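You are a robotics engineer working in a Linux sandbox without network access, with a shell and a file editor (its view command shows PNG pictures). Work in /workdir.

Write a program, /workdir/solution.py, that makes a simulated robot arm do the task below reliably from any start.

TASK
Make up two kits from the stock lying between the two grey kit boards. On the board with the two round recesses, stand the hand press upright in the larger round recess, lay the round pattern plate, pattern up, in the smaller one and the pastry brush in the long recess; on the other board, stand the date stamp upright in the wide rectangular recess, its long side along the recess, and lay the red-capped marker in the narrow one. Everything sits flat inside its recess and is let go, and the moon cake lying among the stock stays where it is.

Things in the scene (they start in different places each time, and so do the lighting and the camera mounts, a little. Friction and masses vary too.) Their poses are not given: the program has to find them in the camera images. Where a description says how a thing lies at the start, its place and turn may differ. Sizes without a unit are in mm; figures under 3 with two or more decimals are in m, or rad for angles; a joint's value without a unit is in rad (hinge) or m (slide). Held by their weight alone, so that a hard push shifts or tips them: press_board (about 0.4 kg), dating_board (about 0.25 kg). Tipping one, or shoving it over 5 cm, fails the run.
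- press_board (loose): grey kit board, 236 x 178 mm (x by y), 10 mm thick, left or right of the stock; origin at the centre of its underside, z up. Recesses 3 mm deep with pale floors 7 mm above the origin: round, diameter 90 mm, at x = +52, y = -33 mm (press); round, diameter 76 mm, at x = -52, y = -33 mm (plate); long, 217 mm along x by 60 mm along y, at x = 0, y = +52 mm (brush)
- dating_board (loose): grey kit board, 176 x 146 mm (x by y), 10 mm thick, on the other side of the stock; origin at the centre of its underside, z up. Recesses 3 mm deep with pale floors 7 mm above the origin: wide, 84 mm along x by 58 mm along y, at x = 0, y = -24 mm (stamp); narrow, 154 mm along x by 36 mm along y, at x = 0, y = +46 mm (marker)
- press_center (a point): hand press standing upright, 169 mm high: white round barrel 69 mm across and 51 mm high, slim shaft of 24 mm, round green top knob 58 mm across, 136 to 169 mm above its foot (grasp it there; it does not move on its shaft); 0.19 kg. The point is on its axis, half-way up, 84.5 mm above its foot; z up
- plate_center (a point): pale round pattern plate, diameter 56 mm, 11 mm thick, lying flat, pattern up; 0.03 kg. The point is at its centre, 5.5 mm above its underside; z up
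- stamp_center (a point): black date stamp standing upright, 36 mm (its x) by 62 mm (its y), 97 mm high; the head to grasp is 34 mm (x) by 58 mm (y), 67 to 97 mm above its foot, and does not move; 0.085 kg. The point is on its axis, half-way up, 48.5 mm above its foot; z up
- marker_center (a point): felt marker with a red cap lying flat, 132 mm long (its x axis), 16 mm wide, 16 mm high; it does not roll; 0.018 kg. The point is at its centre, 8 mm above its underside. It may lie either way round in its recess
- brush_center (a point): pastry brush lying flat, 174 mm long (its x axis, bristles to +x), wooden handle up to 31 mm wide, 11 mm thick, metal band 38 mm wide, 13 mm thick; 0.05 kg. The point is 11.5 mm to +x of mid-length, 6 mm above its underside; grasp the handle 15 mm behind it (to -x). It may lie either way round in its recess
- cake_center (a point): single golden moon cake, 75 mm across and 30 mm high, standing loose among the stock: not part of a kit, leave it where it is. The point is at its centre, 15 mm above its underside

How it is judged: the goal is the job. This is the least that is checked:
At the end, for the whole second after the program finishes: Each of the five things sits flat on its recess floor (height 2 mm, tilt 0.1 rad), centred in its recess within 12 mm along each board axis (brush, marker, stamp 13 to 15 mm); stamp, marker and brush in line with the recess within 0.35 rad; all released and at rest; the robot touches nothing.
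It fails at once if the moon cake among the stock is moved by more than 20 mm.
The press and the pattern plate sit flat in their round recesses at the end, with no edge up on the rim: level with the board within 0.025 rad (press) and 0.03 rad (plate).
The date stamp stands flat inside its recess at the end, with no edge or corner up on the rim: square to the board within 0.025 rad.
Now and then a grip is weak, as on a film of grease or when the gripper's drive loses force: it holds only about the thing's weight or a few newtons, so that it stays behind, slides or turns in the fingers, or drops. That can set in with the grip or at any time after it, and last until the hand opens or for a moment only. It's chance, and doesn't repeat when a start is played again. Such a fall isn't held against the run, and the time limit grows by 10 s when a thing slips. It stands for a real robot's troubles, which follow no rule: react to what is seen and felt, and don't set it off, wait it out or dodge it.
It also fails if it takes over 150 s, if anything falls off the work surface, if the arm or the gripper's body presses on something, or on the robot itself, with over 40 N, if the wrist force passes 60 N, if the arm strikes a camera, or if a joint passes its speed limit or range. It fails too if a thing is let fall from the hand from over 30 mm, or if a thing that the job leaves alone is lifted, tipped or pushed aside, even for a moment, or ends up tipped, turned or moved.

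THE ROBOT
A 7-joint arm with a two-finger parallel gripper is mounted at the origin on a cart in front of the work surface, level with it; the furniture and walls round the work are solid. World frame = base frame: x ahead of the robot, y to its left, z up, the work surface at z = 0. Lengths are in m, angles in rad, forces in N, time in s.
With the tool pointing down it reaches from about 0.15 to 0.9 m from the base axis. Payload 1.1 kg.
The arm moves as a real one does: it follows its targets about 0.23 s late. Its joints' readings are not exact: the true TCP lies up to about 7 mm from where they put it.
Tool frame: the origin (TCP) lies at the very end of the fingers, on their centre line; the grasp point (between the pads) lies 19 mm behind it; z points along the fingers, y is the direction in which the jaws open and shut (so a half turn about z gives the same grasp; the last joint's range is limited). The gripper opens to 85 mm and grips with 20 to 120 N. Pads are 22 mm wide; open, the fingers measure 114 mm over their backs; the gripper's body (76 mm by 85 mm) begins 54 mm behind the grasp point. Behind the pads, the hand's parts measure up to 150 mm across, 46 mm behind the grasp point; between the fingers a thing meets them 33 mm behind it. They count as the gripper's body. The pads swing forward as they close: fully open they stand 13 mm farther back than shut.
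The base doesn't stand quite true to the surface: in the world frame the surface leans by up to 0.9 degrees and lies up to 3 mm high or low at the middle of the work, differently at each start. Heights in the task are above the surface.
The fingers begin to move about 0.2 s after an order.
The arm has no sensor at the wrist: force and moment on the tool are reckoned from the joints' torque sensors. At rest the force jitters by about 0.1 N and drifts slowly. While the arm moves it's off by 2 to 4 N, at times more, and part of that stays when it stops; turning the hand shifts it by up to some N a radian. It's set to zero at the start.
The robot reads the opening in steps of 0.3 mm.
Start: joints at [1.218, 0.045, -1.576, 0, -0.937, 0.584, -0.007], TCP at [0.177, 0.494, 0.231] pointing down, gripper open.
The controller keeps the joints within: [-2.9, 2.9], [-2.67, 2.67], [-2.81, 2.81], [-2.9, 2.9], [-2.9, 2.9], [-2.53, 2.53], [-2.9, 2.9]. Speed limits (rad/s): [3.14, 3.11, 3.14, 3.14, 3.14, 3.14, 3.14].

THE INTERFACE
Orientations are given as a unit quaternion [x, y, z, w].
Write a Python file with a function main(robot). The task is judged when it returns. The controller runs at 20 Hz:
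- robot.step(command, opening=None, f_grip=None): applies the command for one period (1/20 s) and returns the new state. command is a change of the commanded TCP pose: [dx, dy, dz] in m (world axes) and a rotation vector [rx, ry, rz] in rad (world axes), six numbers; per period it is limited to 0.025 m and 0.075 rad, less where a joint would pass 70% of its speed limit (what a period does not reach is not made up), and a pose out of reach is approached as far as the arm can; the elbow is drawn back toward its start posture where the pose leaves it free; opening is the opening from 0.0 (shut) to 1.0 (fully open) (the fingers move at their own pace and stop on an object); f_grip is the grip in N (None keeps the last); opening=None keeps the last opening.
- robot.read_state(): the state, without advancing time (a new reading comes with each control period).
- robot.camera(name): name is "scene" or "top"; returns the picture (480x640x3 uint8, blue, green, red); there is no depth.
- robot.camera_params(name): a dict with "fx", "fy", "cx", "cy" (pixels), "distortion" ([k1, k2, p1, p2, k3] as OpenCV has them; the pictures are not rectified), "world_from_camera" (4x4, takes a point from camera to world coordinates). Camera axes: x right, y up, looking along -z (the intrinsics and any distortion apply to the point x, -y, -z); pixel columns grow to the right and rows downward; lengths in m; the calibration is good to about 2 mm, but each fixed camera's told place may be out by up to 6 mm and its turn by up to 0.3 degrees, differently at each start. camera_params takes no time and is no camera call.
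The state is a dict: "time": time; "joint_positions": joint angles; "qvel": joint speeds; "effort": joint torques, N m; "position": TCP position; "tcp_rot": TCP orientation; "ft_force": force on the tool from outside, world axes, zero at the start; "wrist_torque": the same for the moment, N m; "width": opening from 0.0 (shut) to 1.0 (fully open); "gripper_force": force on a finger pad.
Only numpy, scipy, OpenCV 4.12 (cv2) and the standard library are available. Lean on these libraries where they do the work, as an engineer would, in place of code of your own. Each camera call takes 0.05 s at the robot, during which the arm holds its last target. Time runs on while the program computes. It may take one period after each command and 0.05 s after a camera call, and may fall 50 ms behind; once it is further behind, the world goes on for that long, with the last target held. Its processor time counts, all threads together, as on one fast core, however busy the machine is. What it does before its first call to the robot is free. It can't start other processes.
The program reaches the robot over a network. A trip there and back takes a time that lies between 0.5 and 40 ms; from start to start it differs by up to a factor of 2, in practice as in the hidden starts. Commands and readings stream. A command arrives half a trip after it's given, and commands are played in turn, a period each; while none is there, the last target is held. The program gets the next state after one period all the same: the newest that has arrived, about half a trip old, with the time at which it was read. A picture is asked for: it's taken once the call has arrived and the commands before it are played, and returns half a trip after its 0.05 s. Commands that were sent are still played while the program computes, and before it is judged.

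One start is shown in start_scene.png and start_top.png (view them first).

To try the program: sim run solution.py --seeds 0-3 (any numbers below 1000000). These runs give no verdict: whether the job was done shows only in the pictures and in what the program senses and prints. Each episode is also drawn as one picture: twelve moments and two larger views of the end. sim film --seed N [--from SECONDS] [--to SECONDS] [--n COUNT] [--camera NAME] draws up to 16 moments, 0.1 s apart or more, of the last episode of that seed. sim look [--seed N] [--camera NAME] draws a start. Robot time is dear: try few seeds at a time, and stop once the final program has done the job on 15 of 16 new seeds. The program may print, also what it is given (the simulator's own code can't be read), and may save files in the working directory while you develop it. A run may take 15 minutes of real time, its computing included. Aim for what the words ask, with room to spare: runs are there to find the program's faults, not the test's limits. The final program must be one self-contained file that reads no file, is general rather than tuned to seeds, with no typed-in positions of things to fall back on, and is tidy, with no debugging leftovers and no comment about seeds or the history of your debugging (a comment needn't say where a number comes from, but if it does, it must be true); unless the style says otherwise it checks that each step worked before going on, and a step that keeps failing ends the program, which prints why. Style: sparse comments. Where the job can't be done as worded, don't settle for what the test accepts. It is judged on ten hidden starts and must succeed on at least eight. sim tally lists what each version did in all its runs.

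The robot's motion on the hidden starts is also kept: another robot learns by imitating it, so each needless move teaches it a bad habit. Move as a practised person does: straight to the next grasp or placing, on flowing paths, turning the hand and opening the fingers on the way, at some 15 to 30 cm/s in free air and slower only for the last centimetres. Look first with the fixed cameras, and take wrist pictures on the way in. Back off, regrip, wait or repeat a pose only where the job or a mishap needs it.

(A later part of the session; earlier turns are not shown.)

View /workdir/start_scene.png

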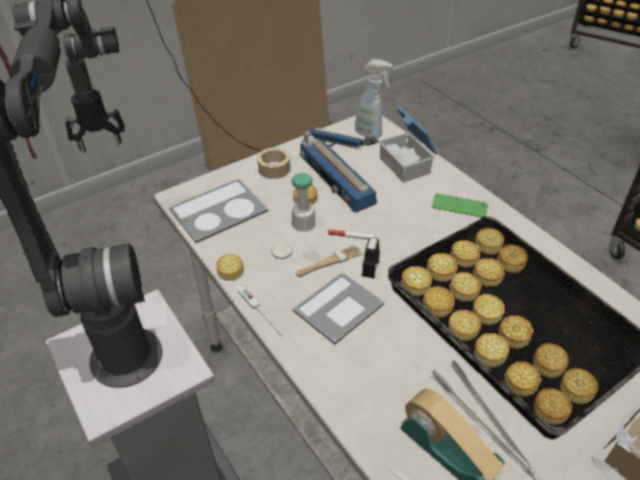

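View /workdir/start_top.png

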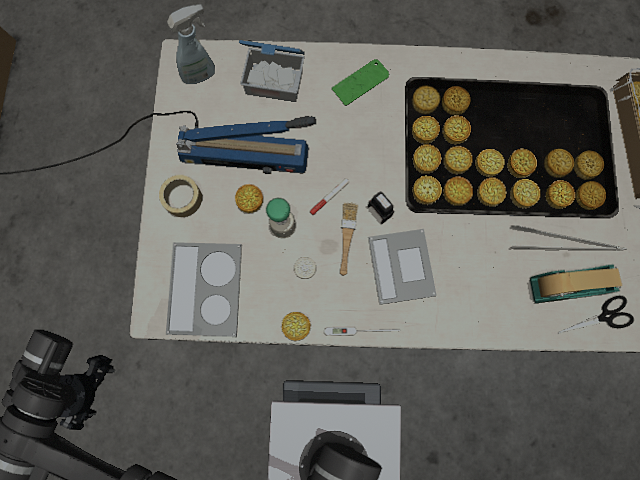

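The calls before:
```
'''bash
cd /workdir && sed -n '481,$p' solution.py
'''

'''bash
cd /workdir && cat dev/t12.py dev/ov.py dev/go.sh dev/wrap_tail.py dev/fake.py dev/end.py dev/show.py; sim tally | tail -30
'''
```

```text
    drum = np.vstack([at_height(disc(across, n=16), z) for across, z in ((73, 160), (73, 132.5), (50, 118))])
    palm = np.vstack([at_height(box(x, y), z) for x, y, z in ((16, 72, 135), (16, 79, 103.5), (14, 32, 73))])
    return [part * MM for part in finger + [f * [1, -1, 1] for f in finger] + [drum, palm]]


@functools.lru_cache(None)
def hand_bounds(gap):
    """Points on the hand's outside, for clearances."""
    half, tip = gap / MM / 2, linkage(gap)[3]
    rows = [(11, half, tip), (11, half + 9, tip), (14, half + 16, tip + 26), (20, half + 5, tip + 36),
            (14, half + 33, tip + 42), (14, max(half + 33, 66), tip + 58), (14, 70, 105), (20, 25, 65)]
    fingers = [(x, side * y, z) for depth, y, z in rows for x in (-depth, 0, depth) for side in (-1, 1)]
    body = [at_height(disc(1, n=12)[1:] * [80, 88], z) for z in (73, 115, 160, 210)]
    return np.vstack([fingers, *body]) * MM


def hand_silhouette(camera, hand, gap):
    """Pixels round the hand's expected silhouette, up to the wrist, and their outward normals."""
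    fine = 4
    parts = [camera.project(carried(part, hand[None])[0]) for part in hand_parts(gap)]
    corner = np.floor(np.vstack(parts).min(0)) - 4
    mask = np.zeros(((np.vstack(parts).max(0) - corner + 4) * fine).astype(int)[::-1], np.uint8)
    for part in parts:
        cv2.fillConvexPoly(mask, cv2.convexHull(np.int32((part - corner) * fine * 16)), 255, cv2.LINE_8, 4)
    soft = cv2.GaussianBlur(np.float32(mask), (0, 0), 3)
    u, v = np.vstack(cv2.findContours(np.uint8(soft > 127), cv2.RETR_LIST, cv2.CHAIN_APPROX_NONE)[0])[::3, 0].T
    out = -np.c_[cv2.Sobel(soft, -1, 1, 0)[v, u], cv2.Sobel(soft, -1, 0, 1)[v, u]]
    out /= np.linalg.norm(out, axis=1, keepdims=True) + 1e-6
    rim = np.c_[u, v] / fine + corner
    tip, neck = camera.project(carried(np.array([[0, 0, 0], [0, 0, 0.14]]), hand[None])[0])
    low = (rim - neck) @ (tip - neck) > 0
    return rim[low], out[low]


def find_hand(camera, picture, hand, gap):
    """How far (pixels) the hand lies from where it is expected, that shift's covariance, and the share that matched."""
    rim, out = hand_silhouette(camera, hand, gap)
    grey = np.float32(cv2.cvtColor(picture, cv2.COLOR_BGR2GRAY))
    shifts = np.array(list(itertools.product(range(-8, 9), repeat=2)))
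    scores = edge_score(sample(grey, np.vstack([rim - out, rim + out]) + shifts[:, None]), -30).mean(-1)
    shift = shifts[np.argmax(scores - 0.001 * (shifts ** 2).sum(1))]
    across = np.arange(-2.5, 2.6, 0.25)
    for _ in range(4):
        probes = (rim + shift)[:, None] + across[:, None] * out[:, None]
        step = sample(grey, probes + 0.75 * out[:, None]) - sample(grey, probes - 0.75 * out[:, None])
        peak = step.max(1)
        near_peak = np.exp((step - peak[:, None]) / (0.08 * np.maximum(peak, 1)[:, None]))
        miss = near_peak @ across / near_peak.sum(1)
        weight = np.clip((peak - 6) / 20, 0, 1) / (1 + (miss / 0.7) ** 2) ** 2
        inverse = np.linalg.inv(out.T @ (out * weight[:, None]) + 0.1 * np.eye(2))
        shift = shift + inverse @ out.T @ (weight * miss)
    return shift, 2.0 * inverse + 0.3 ** 2 * np.eye(2), weight.mean()


def arm_hides(camera, position, points, margin=0.0):
    """Whether the arm, taken as a chain of balls with its TCP at `position`, hides any of the points."""
    r, z = np.hypot(*position[:2]), position[2]
    balls = np.vstack([[r, 0, z + 0.07, 0.075], [r, 0, z + 0.17, 0.05], [r, -0.06, z + 0.3, 0.075],
                       [r - 0.04, 0.02, z + 0.41, 0.095], [0.75 * r - 0.27, 0.06, 0.66, 0.11],
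                       np.linspace([r - 0.1, 0, z + 0.43, 0.045], [0.75 * r - 0.27, 0, 0.66, 0.06], 7)])
    centres = placed(balls[:, :3], [0, 0, np.arctan2(position[1], position[0])]) - camera.origin
    rays = points - camera.origin
    rays /= np.linalg.norm(rays, axis=1, keepdims=True)
    return bool(np.any((centres ** 2).sum(1) - (rays @ centres.T) ** 2 < (balls[:, 3] + margin) ** 2))


class Calibration:
    """Kalman filter for the arm's reading error over the table: an offset and its gradient."""

    def __init__(self, lean, middle):
        self.lean, self.middle = lean, middle
        self.mean = np.zeros(12)
        self.covariance = np.diag(np.tile([4.5 * MM, 0.007, 0.007, 0.007], 3) ** 2)

    @staticmethod
    def basis(point):
        return np.kron(np.eye(3), np.r_[1, point - MIDDLE])

    def to_world(self, point):
        return self.middle + self.lean @ (point - MIDDLE + self.basis(point) @ self.mean)

    def to_table(self, position):
        point = MIDDLE + (position - self.middle) @ self.lean
        return point - self.basis(point - self.basis(point) @ self.mean) @ self.mean

    def doubt(self, point):
        basis = self.basis(point)
        return np.sqrt(np.diag(basis @ self.covariance @ basis.T))

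    def update(self, rows, surprise, noise, gate=3.5):
        """Takes in that rows @ error is off by `surprise`, unless that is too unlikely."""
        rows, surprise = np.atleast_2d(rows), np.atleast_1d(surprise)
        inverse = np.linalg.inv(rows @ self.covariance @ rows.T + noise)
        if surprise @ inverse @ surprise < gate ** 2:
            gain = self.covariance @ rows.T @ inverse
            self.mean = self.mean + gain @ surprise
            self.covariance = self.covariance - gain @ rows @ self.covariance


# ---------------------------------------------------------------- paths

LEVER = np.array([1, 1, 1, 0.12, 0.2])  # turns count as lengths along a path


def clearance(points, obstacle):
    """Least sideways distance from the obstacle for each set of points (m, n, 3), of those not well above it."""
    return np.where(points[..., 2] < obstacle.top + 6 * MM, obstacle.distance(points[..., :2]), 1.0).min(-1)


def route(start, goal, points, obstacles, rise, drop):
    """Corners of a path that goes up by at least `rise`, over or round the obstacles, and down by at least `drop`."""
    u = np.linspace(0, 1, 21)
    span = goal[:2] - start[:2]
    side = span[::-1] * [1, -1]
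    margins = [np.clip(0.75 * clearance(carried(points, np.array([start, goal])), o).min(), 4 * MM, 25 * MM) for o in obstacles]
    best = np.inf, None
    for bend in (0, 0.15, -0.15, 0.3, -0.3):
        path = start + np.outer(u, goal - start)
        path[:, :2] += np.outer(4 * u * (1 - u) * bend, side)
        path[:, 3:] = start[3:] + np.outer(u * u * (3 - 2 * u), goal[3:] - start[3:])
        if np.hypot(*path[:, :2].T).min() < 0.26:
            continue
        path[:, 2] = 0
        swept = carried(points, path)
        need = np.full(len(u), 0.03 - swept[..., 2].min())
        for obstacle, margin in zip(obstacles, margins):
            above = obstacle.top + 0.02 - swept[..., 2]
            need = np.maximum(need, np.where(obstacle.distance(swept[..., :2]) < margin, above, 0).max(1))
        need = np.maximum(need, np.maximum(np.r_[need[1:], 0], np.r_[0, need[:-1]]))
        need[[0, -1]] = np.maximum(need[[0, -1]], [start[2] + rise, goal[2] + drop])
        ridge = np.sort(ConvexHull(np.r_[np.c_[u, need], [[0.5, -1]]]).vertices)[:-1]
        path[:, 2] = np.interp(u, u[ridge], need[ridge])
        corners = np.vstack([start, path, goal])
        cost = arc_length(corners[:, :3])[-1] + 0.5 * (path[:, 2].max() - max(start[2], goal[2]))
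        if cost < best[0]:
            best = cost, corners
        if path[:, 2].max() < max(start[2], goal[2]) + 0.055:
            break
    if best[1] is None:
        raise Failure("the way leads too close to the robot's base")
    return best[1]


def schedule(corners, slow, last_speed):
    """Rounds the corners and times the path: one pose a period, at `last_speed` for the last `slow` metres."""
    run = arc_length(corners * LEVER)
    s = np.linspace(0, run[-1], max(int(run[-1] / MM), 3))
    step, pad = s[1], 60
    path = np.pad(interpolate(s, run, corners), ((pad, pad), (0, 0)), "reflect", reflect_type="odd")
    path = gaussian_filter1d(path, 12, axis=0)[pad:-pad]
    slope = np.gradient(path, step, axis=0)
    bend = np.linalg.norm(np.gradient(slope[:, :3], step, axis=0), axis=1)
    speed = np.min([CRUISE / np.maximum(np.linalg.norm(slope[:, :3], axis=1), 0.5),
                    TURN_RATE / (np.linalg.norm(slope[:, 3:], axis=1) + 1e-6), np.sqrt(1.2 / (bend + 1e-6)),
                    last_speed + 4 * np.maximum(s[-1] - slow - s, 0)], 0)
    speed[0] = 0.02
    gain = 2 * ACCELERATION * s
    speed = np.minimum.accumulate(speed ** 2 - gain) + gain
    speed = np.sqrt(np.minimum.accumulate((speed + gain)[::-1])[::-1] - gain)
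    times = np.r_[0, np.cumsum(2 * step / (speed[1:] + speed[:-1]))]
    return interpolate(np.arange(PERIOD, times[-1] + PERIOD, PERIOD), times, path)


# ---------------------------------------------------------------- the arm

class Arm:
    def __init__(self, robot, calibration, cameras):
        self.robot, self.calibration, self.cameras = robot, calibration, cameras
        self.state = robot.read_state()
        self.position, self.attitude = np.array(self.state["position"]), Rotation.from_quat(self.state["tcp_rot"])
        x_axis = (calibration.lean.T @ self.attitude.as_matrix())[:, 0]
        self.angles = np.array([np.arctan2(x_axis[1], x_axis[0]), 0.0])
        self.opening = FULL_GAP
        self.forces = deque([self.state["ft_force"]], 7)

    @property
    def gap(self):
        return self.state["width"] * FULL_GAP

    @property
    def target(self):
        return np.r_[self.calibration.to_table(self.position), self.angles]

    def pose(self, state=None):
        """The hand's pose by its readings."""
        state = state or self.state
        axes = self.calibration.lean.T @ Rotation.from_quat(state["tcp_rot"]).as_matrix()
        yaw = self.angles[0] + wrap(np.arctan2(axes[1, 0], axes[0, 0]) - self.angles[0])
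        return np.r_[self.calibration.to_table(np.asarray(state["position"])), yaw, -np.arcsin(axes[2, 0])]

    def step(self, pose=None, offset=0.0):
        position, attitude = self.position, self.attitude
        if pose is not None:
            position, self.angles = self.calibration.to_world(pose[:3]) + offset, np.array(pose[3:])
            attitude = Rotation.from_matrix(self.calibration.lean @ rotation(*self.angles) * [1, -1, -1])
        command = np.r_[position - self.position, (attitude * self.attitude.inv()).as_rotvec()]
        self.position, self.attitude = position, attitude
        self.forces.append(self.state["ft_force"])
        self.state = self.robot.step(command, self.opening / FULL_GAP, GRIP_FORCE)

    @property
    def push(self):
        """The sudden part of the force on the hand."""
        return self.state["ft_force"] - np.median(self.forces, 0)

    def photo(self, name):
        """Takes a picture and, if it shows the hand, corrects the calibration. Returns it and whether it did."""
        camera, before = self.cameras[name], self.robot.read_state()
        picture = self.robot.camera(name)
        after = self.robot.read_state()
        first, last = self.pose(before), self.pose(after)
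        hand = last + (first - last) * PERIOD / max(after["time"] - before["time"], PERIOD)
        shift, noise, share = find_hand(camera, picture, hand, before["width"] * FULL_GAP)
        shown = share > 0.4 and abs(after["width"] - before["width"]) < 0.02
        if shown:
            point = hand[:3] + [0, 0, 0.04]
            slope = (camera.project(point + MM * np.eye(3)) - camera.project(point)).T / MM
            blur = slope @ (last - first)[:3] * 0.3
            self.calibration.update(-slope @ self.calibration.basis(point), shift, noise + np.outer(blur, blur))
        return picture, shown

    def follow(self, corners, feel=0.0, opening=None, held=None):
        """Runs along the corners; the last `feel` metres at a creep. Returns whether the hand came down on something.

        `opening` is set once the hand is clear of where it started; `held` is the gap of a thing in the hand.
        """
        poses = schedule(corners, feel, CREEP if feel else 0.03)
        goal, offset, slack_grip = corners[-1], np.zeros(3), 0
        unsure = feel and self.calibration.doubt(goal[:3])[:2].max() > 1.5 * MM
        for k in range(len(poses) + 10):
            pose = poses[min(k, len(poses) - 1)]
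            now = self.pose()
            if k >= len(poses) and np.linalg.norm(now[:3] - goal[:3]) < (MM if feel else 4 * MM):
                break
            if opening and (np.linalg.norm(pose[:2] - corners[0, :2]) > 0.03 or k > len(poses) / 2):
                self.opening = opening
            landing = k > len(poses) / 2 and np.linalg.norm(now[:2] - goal[:2]) < 6 * MM
            if unsure and landing and now[2] < goal[2] + feel + 0.018:
                unsure, before = False, self.calibration.to_world(pose[:3])
                if not (held and self.photo("top")[1]):
                    self.photo("scene")
                offset = before - self.calibration.to_world(pose[:3])
            offset = 0.65 * offset
            self.step(pose, offset)
            slack_grip = slack_grip + 1 if self.state["gripper_force"] < 0.1 else 0
            if held and (self.gap < held - 6 * MM or slack_grip > 4):
                raise Mishap("slipped out of the fingers")
            if landing and self.push[2] > 4.5:
                self.touch = self.state
                self.step(self.pose() + [0, 0, 1.5 * MM, 0, 0])
                return True
            if k > 8 and np.linalg.norm(self.push) > 16:
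                self.step(poses[max(min(k, len(poses)) - 9, 0)])
                return True
        return False

    def ease_up(self, z):
        """Starts the hand from a touch up to height z. The arm is slow to unload, so it is led on a little."""
        pose, low = self.target, self.pose()[2]
        for k in range(12):
            pose[2] = z + (3 * MM if k < 4 else 0)
            self.step(pose)
            if k >= 4 and self.pose()[2] > low + 0.25 * (z - low):
                return

    def await_fingers(self, done):
        for _ in range(30):
            gap = self.gap
            self.step()
            if done(gap):
                return


# ---------------------------------------------------------------- the job

Grasp = namedtuple("Grasp", "pick place width opening effort")


def grasps(thing):
    """The ways of taking a thing from where it lies to its recess."""
    home, found = thing.home, []
    bearings = [np.arctan2(pose[1], pose[0]) for pose in (thing.pose, home)]
    usual = next(iter(thing.grips))
    pitches = (0, -0.45, 0.45) if len(thing.grips) > 1 else (0,)
    for (spot, width), pitch in itertools.product(thing.grips.items(), pitches):
        width, z = width * MM, thing.tips - tip_height(width * MM, pitch)
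        if thing.shape.width:
            yaws = itertools.product(*(pose[2] + np.pi * np.arange(-3, 4) for pose in (thing.pose, home)))
        else:
            yaws = ((a, a + b) for a in np.arange(-6, 7) * np.pi / 10 for b in (0, -0.5, 0.5, -1, 1))
        for a, b in yaws:
< truncated lines 292-296 >
...         width, min(width + 26 * MM, FULL_GAP),
                                   0.08 * abs(a - b) + 0.02 * abs(b - bearings[1]) + 0.005 * abs(spot - usual) + 0.7 * abs(pitch)))
    return found


def crowding(hands, points, obstacle):
    """The price, in metres of path, of coming down this close to the obstacle."""
    prices, near = np.zeros(len(hands)), obstacle.distance(hands[:, :2]) < 0.16
    if near.any():
        prices[near] = 0.25 * np.exp((10 * MM - np.maximum(clearance(carried(points, hands[near]), obstacle), -0.01)) / (4 * MM))
    return prices


def detour(start, goal, load, obstacle):
    """The rough price of getting past an obstacle that stands higher than the hand would travel."""
    reach = 0.02 + (max(load.shape.length * MM / 2, 0.05) if load else 0.05)
    blocked = obstacle.distance(np.linspace(start[:2], goal[:2], 16)[2:-2]).min() < reach
    return blocked * max(obstacle.top - 0.04, 0) * (1.5 if load else 0.7)


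class Job:
    def __init__(self, robot):
        self.troubled = False
        self.boards, self.things = make_kits()
        params = {name: robot.camera_params(name) for name in ("top", "scene")}
        views = {name: View(Camera(params[name]), robot.camera(name)) for name in params}
        marks, top = {name: [] for name in params}, views["top"]
        for board in self.boards:
            board.pose, score = board.outline.find(top, 2)[0]
            if score < SEEN:
                raise Failure(f"can't find the {board.name}")
            aslant = board.outline.fit(views["scene"], board.pose, reach=24 * MM)[0]
            for name, pose in (("top", board.pose), ("scene", aslant)):
                marks[name].append(views[name].camera.project(placed([[-0.06, 0, RIM], [0.06, 0, RIM]], pose)))
        cameras, lean, middle = align_cameras(params, marks)
        self.camera = top.camera = cameras["top"]
        for board in self.boards:
            board.pose = board.outline.fit(top, board.pose, reach=9 * MM)[0]
        for thing in self.things:
            thing.pose, score = thing.outline.find(top)[0]
            if score < 0.75 * SEEN:
                raise Failure(f"can't find the {thing.name}")
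        self.clutter = find_clutter(top, self.things)
        self.arm = Arm(robot, Calibration(lean, middle), cameras)
        self.arm.photo("scene")

    def having(self, *states):
        return [thing for thing in self.things if thing.state in states]

    def obstacles(self, but=None):
        return self.clutter + [body.obstacle() for body in self.boards + self.things if body is not but]

    def choose(self):
        """The next thing and its grasp, from the order that leaves the hand most room for least travel."""
        todo, hand = self.having("stock", "astray"), self.arm.target
        fixed = self.clutter + [thing.obstacle() for thing in self.having("placed", "done")]
        options, prices = {}, {}
        for thing in todo:
            options[thing] = grasps(thing)
            hands = np.array([g.pick for g in options[thing]] + [g.place for g in options[thing]])
            points = hand_bounds(options[thing][0].opening)

            def price(obstacle):
                return crowding(hands, points, obstacle).reshape(2, -1).sum(0)

            prices[thing] = sum(map(price, fixed)) + [g.effort for g in options[thing]]
            if thing.base == 0:
                prices[thing] += sum(crowding(hands[:len(options[thing])], points, board.obstacle()) for board in self.boards)
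            prices[thing] += sum(detour(thing.pose, thing.home, thing, obstacle) for obstacle in fixed)
            for other, home in itertools.product(set(todo) - {thing}, (False, True)):
                obstacle = other.obstacle(home)
                prices[thing, other, home] = price(obstacle) + detour(thing.pose, thing.home, thing, obstacle)

        @functools.lru_cache(None)
        def best(left, last):
            plans = []
            for thing in left:
                cost = prices[thing] + sum(prices[thing, other, other not in left] for other in todo if other is not thing)
                if last is None:
                    cost = cost + [0.07 * abs(g.pick[3] - hand[3]) for g in options[thing]]
                    if self.arm.calibration.doubt(MIDDLE)[2] > 2 * MM:  # a slim thing's grasp measures the height
                        cost = cost + (1.0 if thing.tall else 0.0 if thing.shape.width else 0.2)
                rest = left - {thing}
                start = hand if last is None else last.home
                total = cost.min() + np.linalg.norm(thing.pose[:2] - start[:2])
                if last and not last.tall and not thing.tall:
                    total += sum(detour(start, thing.pose, None, other.obstacle()) for other in rest if other.tall)
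                total += 0.06 * thing.tall * sum(not other.tall for other in rest)
                plans.append((total + (best(rest, thing)[0] if rest else 0), thing, options[thing][cost.argmin()]))
            return min(plans, key=lambda plan: plan[0])

        return best(frozenset(todo), None)[1:]

    def pick(self, thing, grasp):
        """Returns the hand's readings with the thing in its grip."""
        arm, calibration = self.arm, self.arm.calibration
        goal, pitch = grasp.pick.copy(), grasp.pick[4]
        doubt = calibration.doubt(goal[:3])[2]
        probe = not thing.tall and (doubt > 1.3 * MM or thing.state == "astray")
        slack = 2.2 * doubt + (5 * MM if thing.state == "astray" else MM)
        if probe:
            goal[2] = thing.base - tip_height(grasp.opening, pitch) + slack
        start = arm.target
        points = np.vstack([hand_bounds(arm.opening), hand_bounds(grasp.opening)])
        corners = route(start, goal, points, self.obstacles(), self.rise(), 0.055 if thing.tall else 0.035)
        feel = 2 * slack + 6 * MM if probe else 0.0
        corners[-1, 2] -= feel
        touched = arm.follow(corners, feel, grasp.opening)
        if touched != probe or np.linalg.norm(arm.pose()[:2] - goal[:2]) > 8 * MM:
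            raise Mishap("couldn't be reached")
        if probe:
            contact = arm.pose(arm.touch)
            ground = contact[2] + tip_height(arm.gap, pitch)
            tips = ground + thing.tips if thing.state == "stock" else max(thing.base + thing.tips, ground + 1.5 * MM)
            arm.ease_up(tips - tip_height(grasp.width, pitch))
        arm.opening = 0.0
        arm.step()
        if probe and thing.state == "stock":
            calibration.update(calibration.basis(contact[:3])[2], ground, (0.5 * MM) ** 2)
        arm.photo("scene")
        arm.await_fingers(lambda before: arm.gap < grasp.opening - 3 * MM and before - arm.gap < 0.4 * MM)
        if abs(arm.gap - grasp.width) > 7 * MM:
            raise Mishap("wasn't caught by the fingers")
        return arm.state

    def place(self, thing, grasp, gripped):
        arm, calibration = self.arm, self.arm.calibration
        hand, held = arm.pose(gripped), arm.gap
        ahead = (thing.pose[:2] - hand[:2]) @ heading(hand[3])
        turn = grasp.place[3] - grasp.pick[3]
        goal = np.r_[thing.home[:2] - ahead * heading(grasp.place[3]), hand[2] - thing.base + FLOOR, grasp.place[3:]]
        load = placed(at_height(thing.shape.points(), thing.base), thing.pose) - hand[:3]
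        points = np.vstack([hand_bounds(grasp.width), load @ rotation(*hand[3:])])
        rows = calibration.basis(goal[:3])[2] - calibration.basis(hand[:3])[2]
        slack = 2 * np.sqrt(rows @ calibration.covariance @ rows) + (4 if thing.state == "astray" else 1.5) * MM
        corners = route(arm.target, goal, points, self.obstacles(thing), 0.03, 0.035)
        corners[-1, 2] -= slack + 3 * MM
        touched = arm.follow(corners, 2 * slack + 3 * MM, held=held)
        if touched:
            contact = arm.pose(arm.touch)
            early = contact[2] - (arm.pose(gripped)[2] - thing.base + FLOOR)
            if np.linalg.norm(contact[:2] - goal[:2]) > 8 * MM or early > 0.025:
                raise Failure(f"the way to the {thing.name}'s recess is blocked")
            if thing.state == "stock":
                calibration.update(rows, early, (0.7 * MM) ** 2, 2.5)
        room = (thing.recess.width or thing.recess.length) * MM - 15 * MM  # any wider, the fingers could wedge in it
        arm.opening = grasp.opening if thing.tall else min(grasp.opening, max(room, held + 5 * MM))
        arm.step()
        thing.pose, thing.base, thing.state = np.r_[thing.home[:2], thing.pose[2] + turn], FLOOR, "placed"
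        self.review()
        arm.await_fingers(lambda before: arm.gap > held + 3 * MM)

    def rise(self):
        """How far the hand must go up for its fingers to clear what stands between them."""
        hand = self.arm.target
        tops = [o.top for o in self.obstacles() if o.distance(hand[None, :2])[0] < 0.01]
        return max(max(tops, default=0) + 0.025 - hand[2], 0.0)

    def support(self, thing):
        """Height of what lies under the middle of a thing."""
        for board in self.boards:
            if board.shape.distance(local(thing.pose, board.pose)) < 0:
                return FLOOR if any(r.distance(thing.footprint(board)).max() < 0 for r in board.recesses.values()) else RIM
        return 0.0

    def visible(self, points):
        return not arm_hides(self.camera, self.arm.pose(), points)

    def look(self):
        """A top picture; the boards, and what lies on them, are followed if they have been pushed."""
        view = View(self.camera, self.arm.photo("top")[0])
        for board in self.boards:
            if self.visible(np.array([[*board.pose[:2], RIM]])):
                pose, score = board.outline.fit(view, board.pose, reach=12 * MM if self.troubled else 3 * MM)
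                if score > 0.4 and np.linalg.norm((pose - board.pose) * [1, 1, 0.1]) > 2 * MM:
                    for thing in self.having("placed", "done"):
                        if thing.board is board:
                            spot = placed([[*local(thing.pose, board.pose), 0]], pose)[0]
                            thing.pose = np.r_[spot[:2], thing.pose[2] + pose[2] - board.pose[2]]
                    board.pose = pose
        return view

    def review(self, but=None):
        """Checks the things that the arm doesn't hide: those just placed, and those still to be taken."""
        view = self.look()
        for thing in self.having("stock", "astray", "placed"):
            if thing is not but and self.visible(thing.hull()):
                pose, score = thing.outline.fit(view, thing.pose, thing.base, 9 * MM if thing.state == "placed" else 3 * MM)
                if score > SEEN and thing.state == "placed":
                    thing.pose = pose
                    self.judge(thing, view)
                elif score > 1.3 * SEEN and np.linalg.norm((pose - thing.pose)[:2]) > 2 * MM:
                    thing.pose = pose
                elif score < 0.6 * SEEN:
                    self.locate(thing, view, 1.3 * SEEN)

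    def locate(self, thing, view, least):
        """Searches the whole picture for a thing; returns whether it is in plain sight."""
        for pose, score in thing.outline.find(view, 6):
            if score > least and self.visible(placed(at_height(thing.shape.points(), thing.height), pose)):
                thing.pose = pose
                thing.pose = thing.outline.fit(view, pose, self.support(thing))[0]
                self.judge(thing, view)
                return True
        return False

    def judge(self, thing, view):
        thing.base = self.support(thing)
        free = all(body.obstacle().distance(thing.hull()[:, :2]).min() > 0 for body in self.boards + self.things if body is not thing)
        thing.state = "done" if thing.seated(view) else "stock" if free else "astray"

    def stand_aside(self, points):
        """Takes the hand up and the shortest way to where the top camera sees the points."""
        arm, start = self.arm, self.arm.target
        z = max(start[2] + self.rise(), 0.09)
        spots = [np.r_[r * heading(a), z] for r in np.arange(0.3, 0.66, 0.04) for a in np.arange(-1.2, 1.25, 0.08)]
        spots = [spot for spot in spots if AREA[0, 1] + 0.1 < spot[1] < AREA[1, 1] - 0.05]
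        spots.sort(key=lambda spot: np.linalg.norm(spot[:2] - start[:2]))
        spot = next((s for s in spots if not arm_hides(self.camera, s, points, 0.015)), spots[-1])
        bearing = np.arctan2(spot[1], spot[0])
        goal = np.r_[spot, np.clip(start[3], bearing - WRIST_RANGE, bearing + WRIST_RANGE), 0]
        corners = route(start, goal, hand_bounds(max(arm.opening, arm.gap)), self.obstacles(), self.rise(), 0.0)
        if arm.follow(corners):
            raise Failure("the hand ran into something")

    def search(self, thing):
        """Finds a thing that isn't where it should be, looking ever more widely round where it was last."""
        self.troubled = True
        near = thing.pose[:2]
        for width in (thing.shape.length * MM + 0.07, 0.4, 0.8):
            ground = np.vstack([disc(width * k / 4, *near, n=16) for k in range(5)]).clip(AREA[0] + [0.1, 0], AREA[1])
            points = np.vstack([at_height(ground, 0), [*near, thing.height]])
            if not self.visible(points):
                self.stand_aside(points)
            if self.locate(thing, self.look(), SEEN):
                return self.review(thing)
        raise Failure(f"can't find the {thing.name} the right way up")

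    def transfer(self, thing, grasp):
        arm = self.arm
        thing.tries += 1
        if thing.tries > MAX_TRIES:
            raise Failure(f"the {thing.name} isn't in its recess after {MAX_TRIES} tries")
        try:
            gripped = self.pick(thing, grasp)
            self.review(thing)
            self.place(thing, grasp, gripped)
        except Mishap as mishap:
            print(f"The {thing.name} {mishap}; looking for it again.")
            for other in self.having("done"):
                other.state = "placed"
            thing.pose, thing.state = np.r_[arm.pose()[:2], thing.pose[2]], "astray"
            arm.opening = grasp.opening
            arm.await_fingers(lambda before: arm.gap > grasp.opening - 8 * MM)
            self.search(thing)

    def run(self):
        while len(self.having("done")) < len(self.things):
            while self.having("stock", "astray"):
                self.transfer(*self.choose())
            if self.having("placed"):
                self.stand_aside(np.vstack([thing.hull() for thing in self.having("placed")]))
                self.review()
            for thing in self.having("placed")[:1]:
                self.search(thing)


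def main(robot):
    try:
        job = Job(robot)
        job.run()
        offsets = (f"{t.name} {np.linalg.norm(local(t.pose, t.home)) / MM:.1f}" for t in job.things)
        print(f"Both kits are made up. Seen off centre, in mm: {', '.join(offsets)}.")
    except Failure as failure:
        print(f"Stopped: {failure}.")
```

```text
from ov import *
from solution import *
B,TH=make_kits();d0=pickle.load(open('data/s0.pkl','rb'))
g=lambda im:cv2.cvtColor(im,cv2.COLOR_BGR2GRAY)
sift=cv2.SIFT_create();mk=np.zeros((480,640),np.uint8);mk[20:350,120:]=255;k0,e0=sift.detectAndCompute(g(d0['top'][0]),mk)
def to0(im):
    k,e=sift.detectAndCompute(g(im),None);m=[a for a,b in cv2.BFMatcher().knnMatch(e0,e,2) if a.distance<.8*b.distance]
    H,_=cv2.findHomography(np.float32([k[a.trainIdx].pt for a in m]),np.float32([k0[a.queryIdx].pt for a in m]),cv2.RANSAC,2);return H
class Cam2(Camera):
    def project(s,p):
        q=Camera.project(s,p);return cv2.perspectiveTransform(q.reshape(-1,1,2),s.Hi).reshape(q.shape)
def starts():
  for s in list(range(20))+list(range(100,180)):
    if s<20: d=pickle.load(open(f'data/s{s}.pkl','rb'));im=d['top'][0];cam=Camera(d['top_p'])
    else: im=cv2.imread(f'data/looks/{s}.png');cam=Cam2(d0['top_p']);cam.Hi=np.linalg.inv(to0(im))
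    yield s,im,cam
if __name__=='__main__':
  R={}
  for s,im,cam in starts():
    v=View(cam,im);sc={}
    for b in B+TH: b.pose,sc[b.name]=b.outline.find(v,2 if b in B else 4)[0]
    cl=find_clutter(v,TH);c=cl[-1];R[s]={b.name:b.pose for b in B+TH}
    fp=lambda t,p:c.distance(placed(at_height(t.shape.points(),0),p)[:,:2]).min()*1e3
    t=[f'{t.name} home {fp(t,t.home):.0f}' for t in TH if fp(t,t.home)<12]+[f'{t.name} stock {fp(t,t.pose):.0f}' for t in TH if fp(t,t.pose)<4]+[f'LOW {k} {x:.2f}' for k,x in sc.items() if x<.45]+[f'cakes {len(cl)-1}']*(len(cl)!=3)
    if t: print(s,t,B[0].pose,B[1].pose)
  pickle.dump(R,open('data/poses.pkl','wb'))
  for n in R[0]: P=np.array([r[n] for r in R.values()]);print(n,P.min(0),P.max(0))
import sys,pickle,numpy as np,cv2
sys.path.insert(0,'.')
import solution as S
np.set_printoptions(precision=2,suppress=True,linewidth=200)
def load(h):
    LOG,PICS,P,EV,X=pickle.load(open(f'data/run_{h}.pkl','rb'))
    cams={}
    for n in X['cams']: c=S.Camera(P[n]);c.__dict__.update(X['cams'][n]);cams[n]=c
    cal=S.Calibration(None,None);cal.__dict__.update(X['cal'])
    return LOG,PICS,cams,X,cal
def tile(im,cam,c,lines,k=8,r=30):
    u,v=cam.project(np.array(c)).astype(int)
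    t=cv2.resize(cv2.copyMakeBorder(im,r,r,r,r,0)[v:v+2*r,u:u+2*r],None,fx=k,fy=k,interpolation=cv2.INTER_CUBIC)
    for L,col in lines: cv2.polylines(t,[np.int32((cam.project(L)-[u-r,v-r]+.5)*k)],False,col)
    return t
if __name__=='__main__':
    LOG,PICS,cams,X,cal=load(sys.argv[1]);boards,things=S.make_kits();T=[]
    for i,(n,a,b,im) in enumerate(PICS): print(i,n,round(a['time'],3),round(b['time'],3),end='; ')
    for i in map(int,sys.argv[2:]):
        n,a,b,im=PICS[i];L=[]
        for bd in boards:
            for r in bd.recesses.values(): L.append((S.placed(S.at_height(r.line()*1e-3,.0085),X['boards'][bd.name]),(0,0,255)))
        p=cal.to_table(b['position']);R=cal.lean.T@S.Rotation.from_quat(b['tcp_rot']).as_matrix()*[1,-1,-1]
        for part in S.hand_parts(b['width']*.085)[4::5]:
            Q=p+part@R.T;L.append((Q[cv2.convexHull(np.float32(cams[n].project(Q)),returnPoints=False)[:,0]][np.r_[0:4,0]%4] if 0 else Q[(lambda h:np.r_[h,h[0]])(cv2.convexHull(np.float32(cams[n].project(Q)),returnPoints=False)[:,0])],(0,255,255)))
        c=p if n=='scene' and i>1 else [*X['boards']['dating board'][:2],0]
        T.append(tile(im,cams[n],c,L,6,40))
    T+=[T[0]*0]*(-len(T)%4)
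    cv2.imwrite('pics/a.png',np.vstack([np.hstack(T[i:i+4]) for i in range(0,len(T),4)]))
cd /workdir; cat solution.py dev/wrap_tail.py $2 > dev/wrapped.py; sim run dev/wrapped.py --seeds $1

import pickle, hashlib, time, traceback
np.set_printoptions(precision=2, suppress=True, linewidth=200)
_main = main
LOG, PICS, EV = [], [], []
class Spy:
    def __init__(s, r): s.r = r; s.hook = None
    def step(s, c, o=None, f=None):
        if HOOK: o = HOOK(s, o)
        st = s.r.step(c, o, f); LOG.append((dict(st), np.array(c), o))
        if np.linalg.norm(st['ft_force']) > 48: print('FORCE', st['time'], st['ft_force']); save(PP)
        return st
    def read_state(s): return s.r.read_state()
    def camera_params(s, n): return s.r.camera_params(n)
    def camera(s, n):
        a = dict(s.r.read_state()); p = s.r.camera(n); PICS.append((n, a, dict(s.r.read_state()), p)); return p
HOOK = None; PP = {}
def now(): return LOG[-1][0]['time'] if LOG else 0
def ev(*a): EV.append(' '.join([f'{now():.2f}'] + [str(x) for x in a]))
_u = Calibration.update
def upd(s, rows, sur, noise, gate=3.5):
    m = s.mean.copy(); _u(s, rows, sur, noise, gate)
    ev('  cal', np.array(sur) * (1000 if np.ndim(sur) == 0 else 1), 'sd', np.sqrt(np.diag(np.atleast_2d(noise))) * (1000 if np.ndim(sur) == 0 else 1), 'REJ' if (m == s.mean).all() else '', s.mean[::4] * 1000)
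Calibration.update = upd
_fh = find_hand
def find_hand(*a):
    r = _fh(*a); ev('  hand', round(float(r[2]), 2)); return r
def trace(cls, name, show):
    f = getattr(cls, name)
    def g(s, *a, **k):
        r = f(s, *a, **k); ev(name, show(s, r, *a)); return r
    setattr(cls, name, g)
JOB = []
trace(Job, 'choose', lambda s, r: (JOB.append(s), f'{r[0].name} {r[1].pick} {r[1].place}')[1])
trace(Job, 'pick', lambda s, r, t, g: f'gap {s.arm.gap*1e3:.1f} f {r["gripper_force"]:.0f} off {(s.arm.pose()-g.pick)*1e3}')
trace(Job, 'judge', lambda s, r, t, v: f'{t.name} {t.state} {local(t.pose,t.home)*1e3} {wrap(t.pose[2]-t.home[2],np.pi):.3f}')
trace(Job, 'stand_aside', lambda s, r, p: s.arm.target)
trace(Arm, 'follow', lambda s, r, *a: r)
def main(robot):
    r = Spy(robot); P = PP; P.update({c: robot.camera_params(c) for c in ('top', 'scene')})
    try: _main(r)
    except BaseException: print(traceback.format_exc()[-600:])
    try: r.camera('top'); r.camera('scene')
    except BaseException: pass
    save(P)
def save(P):
    h = hashlib.md5(np.array(P['top']['world_from_camera']).tobytes()).hexdigest()[:6]
    j = JOB[0] if JOB else None
    extra = j and dict(cams={'top': vars(j.camera), 'scene': vars(j.arm.cameras['scene'])}, boards={b.name: b.pose for b in j.boards}, things={t.name: (t.pose, t.home) for t in j.things}, cal=vars(j.arm.calibration))
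    pickle.dump((LOG, PICS, P, EV, extra), open(f'/workdir/data/run_{h}.pkl', 'wb'))
    open(f'/workdir/data/run_{h}.txt', 'w').write('\n'.join(EV) + '\n'); print('log', h)
# offline: perception + planning on stored starts with a kinematic stand-in for the arm
import sys,pickle,time;sys.path.insert(0,'.')
import solution as S,numpy as np,cv2
from scipy.spatial.transform import Rotation as R
np.set_printoptions(precision=3,suppress=True,linewidth=200)
class Fake:
    def __init__(s,d): s.d=d;s.st=dict(d['state'])
    def camera_params(s,n): return s.d[n+'_p']
    def camera(s,n): return s.d[n][0]
    def read_state(s): return s.st
tiles=[]
for seed in range(20):
    d=pickle.load(open(f'data/s{seed}.pkl','rb'));t=time.process_time()
    j=S.Job(Fake(d));txt=f'{seed} {time.process_time()-t:.2f}s cakes {len(j.clutter)-1}:';a=j.arm;im=d['top'][0].copy();im=cv2.resize(im,None,fx=2,fy=2)
    px=lambda P:np.int32(j.camera.project(P)*2+.5)
    g=S.ground_grid(.004,.02)
    for o in j.clutter:
        for q in px(g[abs(o.distance(g[...,:2])-.003)<.002]): cv2.circle(im,tuple(q),1,(0,0,255),-1)
    T=0;mx=0
    def go(c,col):
        global T
        P=S.schedule(c,.006,.012);T+=len(P)*.05
        cv2.polylines(im,[px(P[:,:3]*[1,1,0])],False,col)
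        a.position=a.calibration.to_world(c[-1,:3]);a.angles=c[-1,3:]
        return c[:,2].max()
    while j.having('stock'):
        t=time.process_time();th,gr=j.choose();t1=time.process_time()-t
        pts=np.vstack([S.hand_bounds(a.opening),S.hand_bounds(gr.opening)])
        h1=go(S.route(a.target,gr.pick,pts,j.obstacles(),j.rise(),.04),(255,0,0));mx=max(mx,time.process_time()-t)
        cl=[min(S.clearance(S.carried(S.hand_bounds(gr.opening),h[None]),o)[0] for o in j.clutter+[x.obstacle() for x in j.things if x is not th]) for h in(gr.pick,gr.place)]
        for h in (gr.pick,gr.place):
            for q in px(S.carried(S.hand_bounds(gr.opening)[:12],h[None])[0]): cv2.circle(im,tuple(q),1,(0,255,255),-1)
        load=S.placed(S.at_height(th.shape.points(),0),th.pose)-gr.pick[:3]
        h2=go(S.route(a.target,gr.place,np.vstack([S.hand_bounds(gr.width),load@S.rotation(*gr.pick[3:])]),j.obstacles(th),.03,.035),(0,200,0))
        txt+=f' {th.name[:2]}(c{min(cl[0],.099)*1e3:.0f},{min(cl[1],.099)*1e3:.0f} h{h1*1e3:.0f},{(h2-gr.pick[2])*1e3:.0f}{" P" if gr.pick[4] else ""})'
        th.pose=th.home;th.base=S.FLOOR;th.state='done';a.opening=gr.opening;a.calibration.covariance*=.01
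    print(txt,f'T{T:.0f} plan{mx:.2f}');tiles.append(im[280:700,260:1020])
for k in(0,1): cv2.imwrite(f'pics/plan{k}.png',np.vstack([np.hstack(tiles[i:i+2]) for i in range(10*k,10*k+10,2)]))
import sys,pickle,numpy as np,cv2
sys.path.insert(0,'dev')
from u import proj
rows=[]
for h in sys.argv[1:]:
    LOG,PICS,P,EV,X=pickle.load(open(f'data/run_{h}.pkl','rb'));t=[]
    for n,a,b,im in PICS[-2:]:
        for bd in X['boards'].values():
            u,v=proj(P[n],[*bd[:2],.03]).astype(int)
            t.append(cv2.resize(cv2.copyMakeBorder(im,60,60,60,60,0)[v:v+120,u:u+120],None,fx=3.5,fy=3.5,interpolation=cv2.INTER_CUBIC))
    rows.append(np.hstack(t))
cv2.imwrite('pics/end.png',np.vstack(rows))
import sys,pickle,numpy as np
np.set_printoptions(precision=1,suppress=True,linewidth=200)
LOG,PICS,P,EV,X=pickle.load(open(f'data/run_{sys.argv[1]}.pkl','rb'))
p=PICS[0][1]['position'].copy()
for s,c,o in LOG:
    p=p+c[:3]
    if any(float(a)<s['time']<float(b) for a,b in zip(sys.argv[2::2],sys.argv[3::2])): print(f"{s['time']:.3f}",p*1e3,s['position']*1e3,s['ft_force'],f"o{o*85:.0f} w{s['width']*85:.1f} g{s['gripper_force']:.1f}")
version 1, dev/cap.py: 4 runs, on seeds 0-3; peak wrist force 0 N, highest fall 0 mm, largest shift of a thing to be left alone 0 mm
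version 2, dev/ex1.py: 1 runs, on seeds 0; peak wrist force 38 N, highest fall 0 mm, largest shift of a thing to be left alone 0 mm
version 3, dev/cap.py: 16 runs, on seeds 4-19; peak wrist force 0 N, highest fall 0 mm, largest shift of a thing to be left alone 0 mm
version 4, dev/wrapped.py: 1 runs, on seeds 0; peak wrist force 61 N, highest fall 0 mm, largest shift of a thing to be left alone 0 mm
version 5, dev/wrapped.py: 1 runs, on seeds 0; peak wrist force 22 N, highest fall 0 mm, largest shift of a thing to be left alone 0 mm
version 6, dev/wrapped.py: 1 runs, on seeds 0; peak wrist force 19 N, highest fall 0 mm, largest shift of a thing to be left alone 0 mm
version 7, dev/wrapped.py: 3 runs, on seeds 1-3; peak wrist force 23 N, highest fall 0 mm, largest shift of a thing to be left alone 0 mm
version 8, dev/wrapped.py: 4 runs, on seeds 0,3,11,14; peak wrist force 51 N, highest fall 0 mm, largest shift of a thing to be left alone 0 mm
The program as it stands hasn't run.
```

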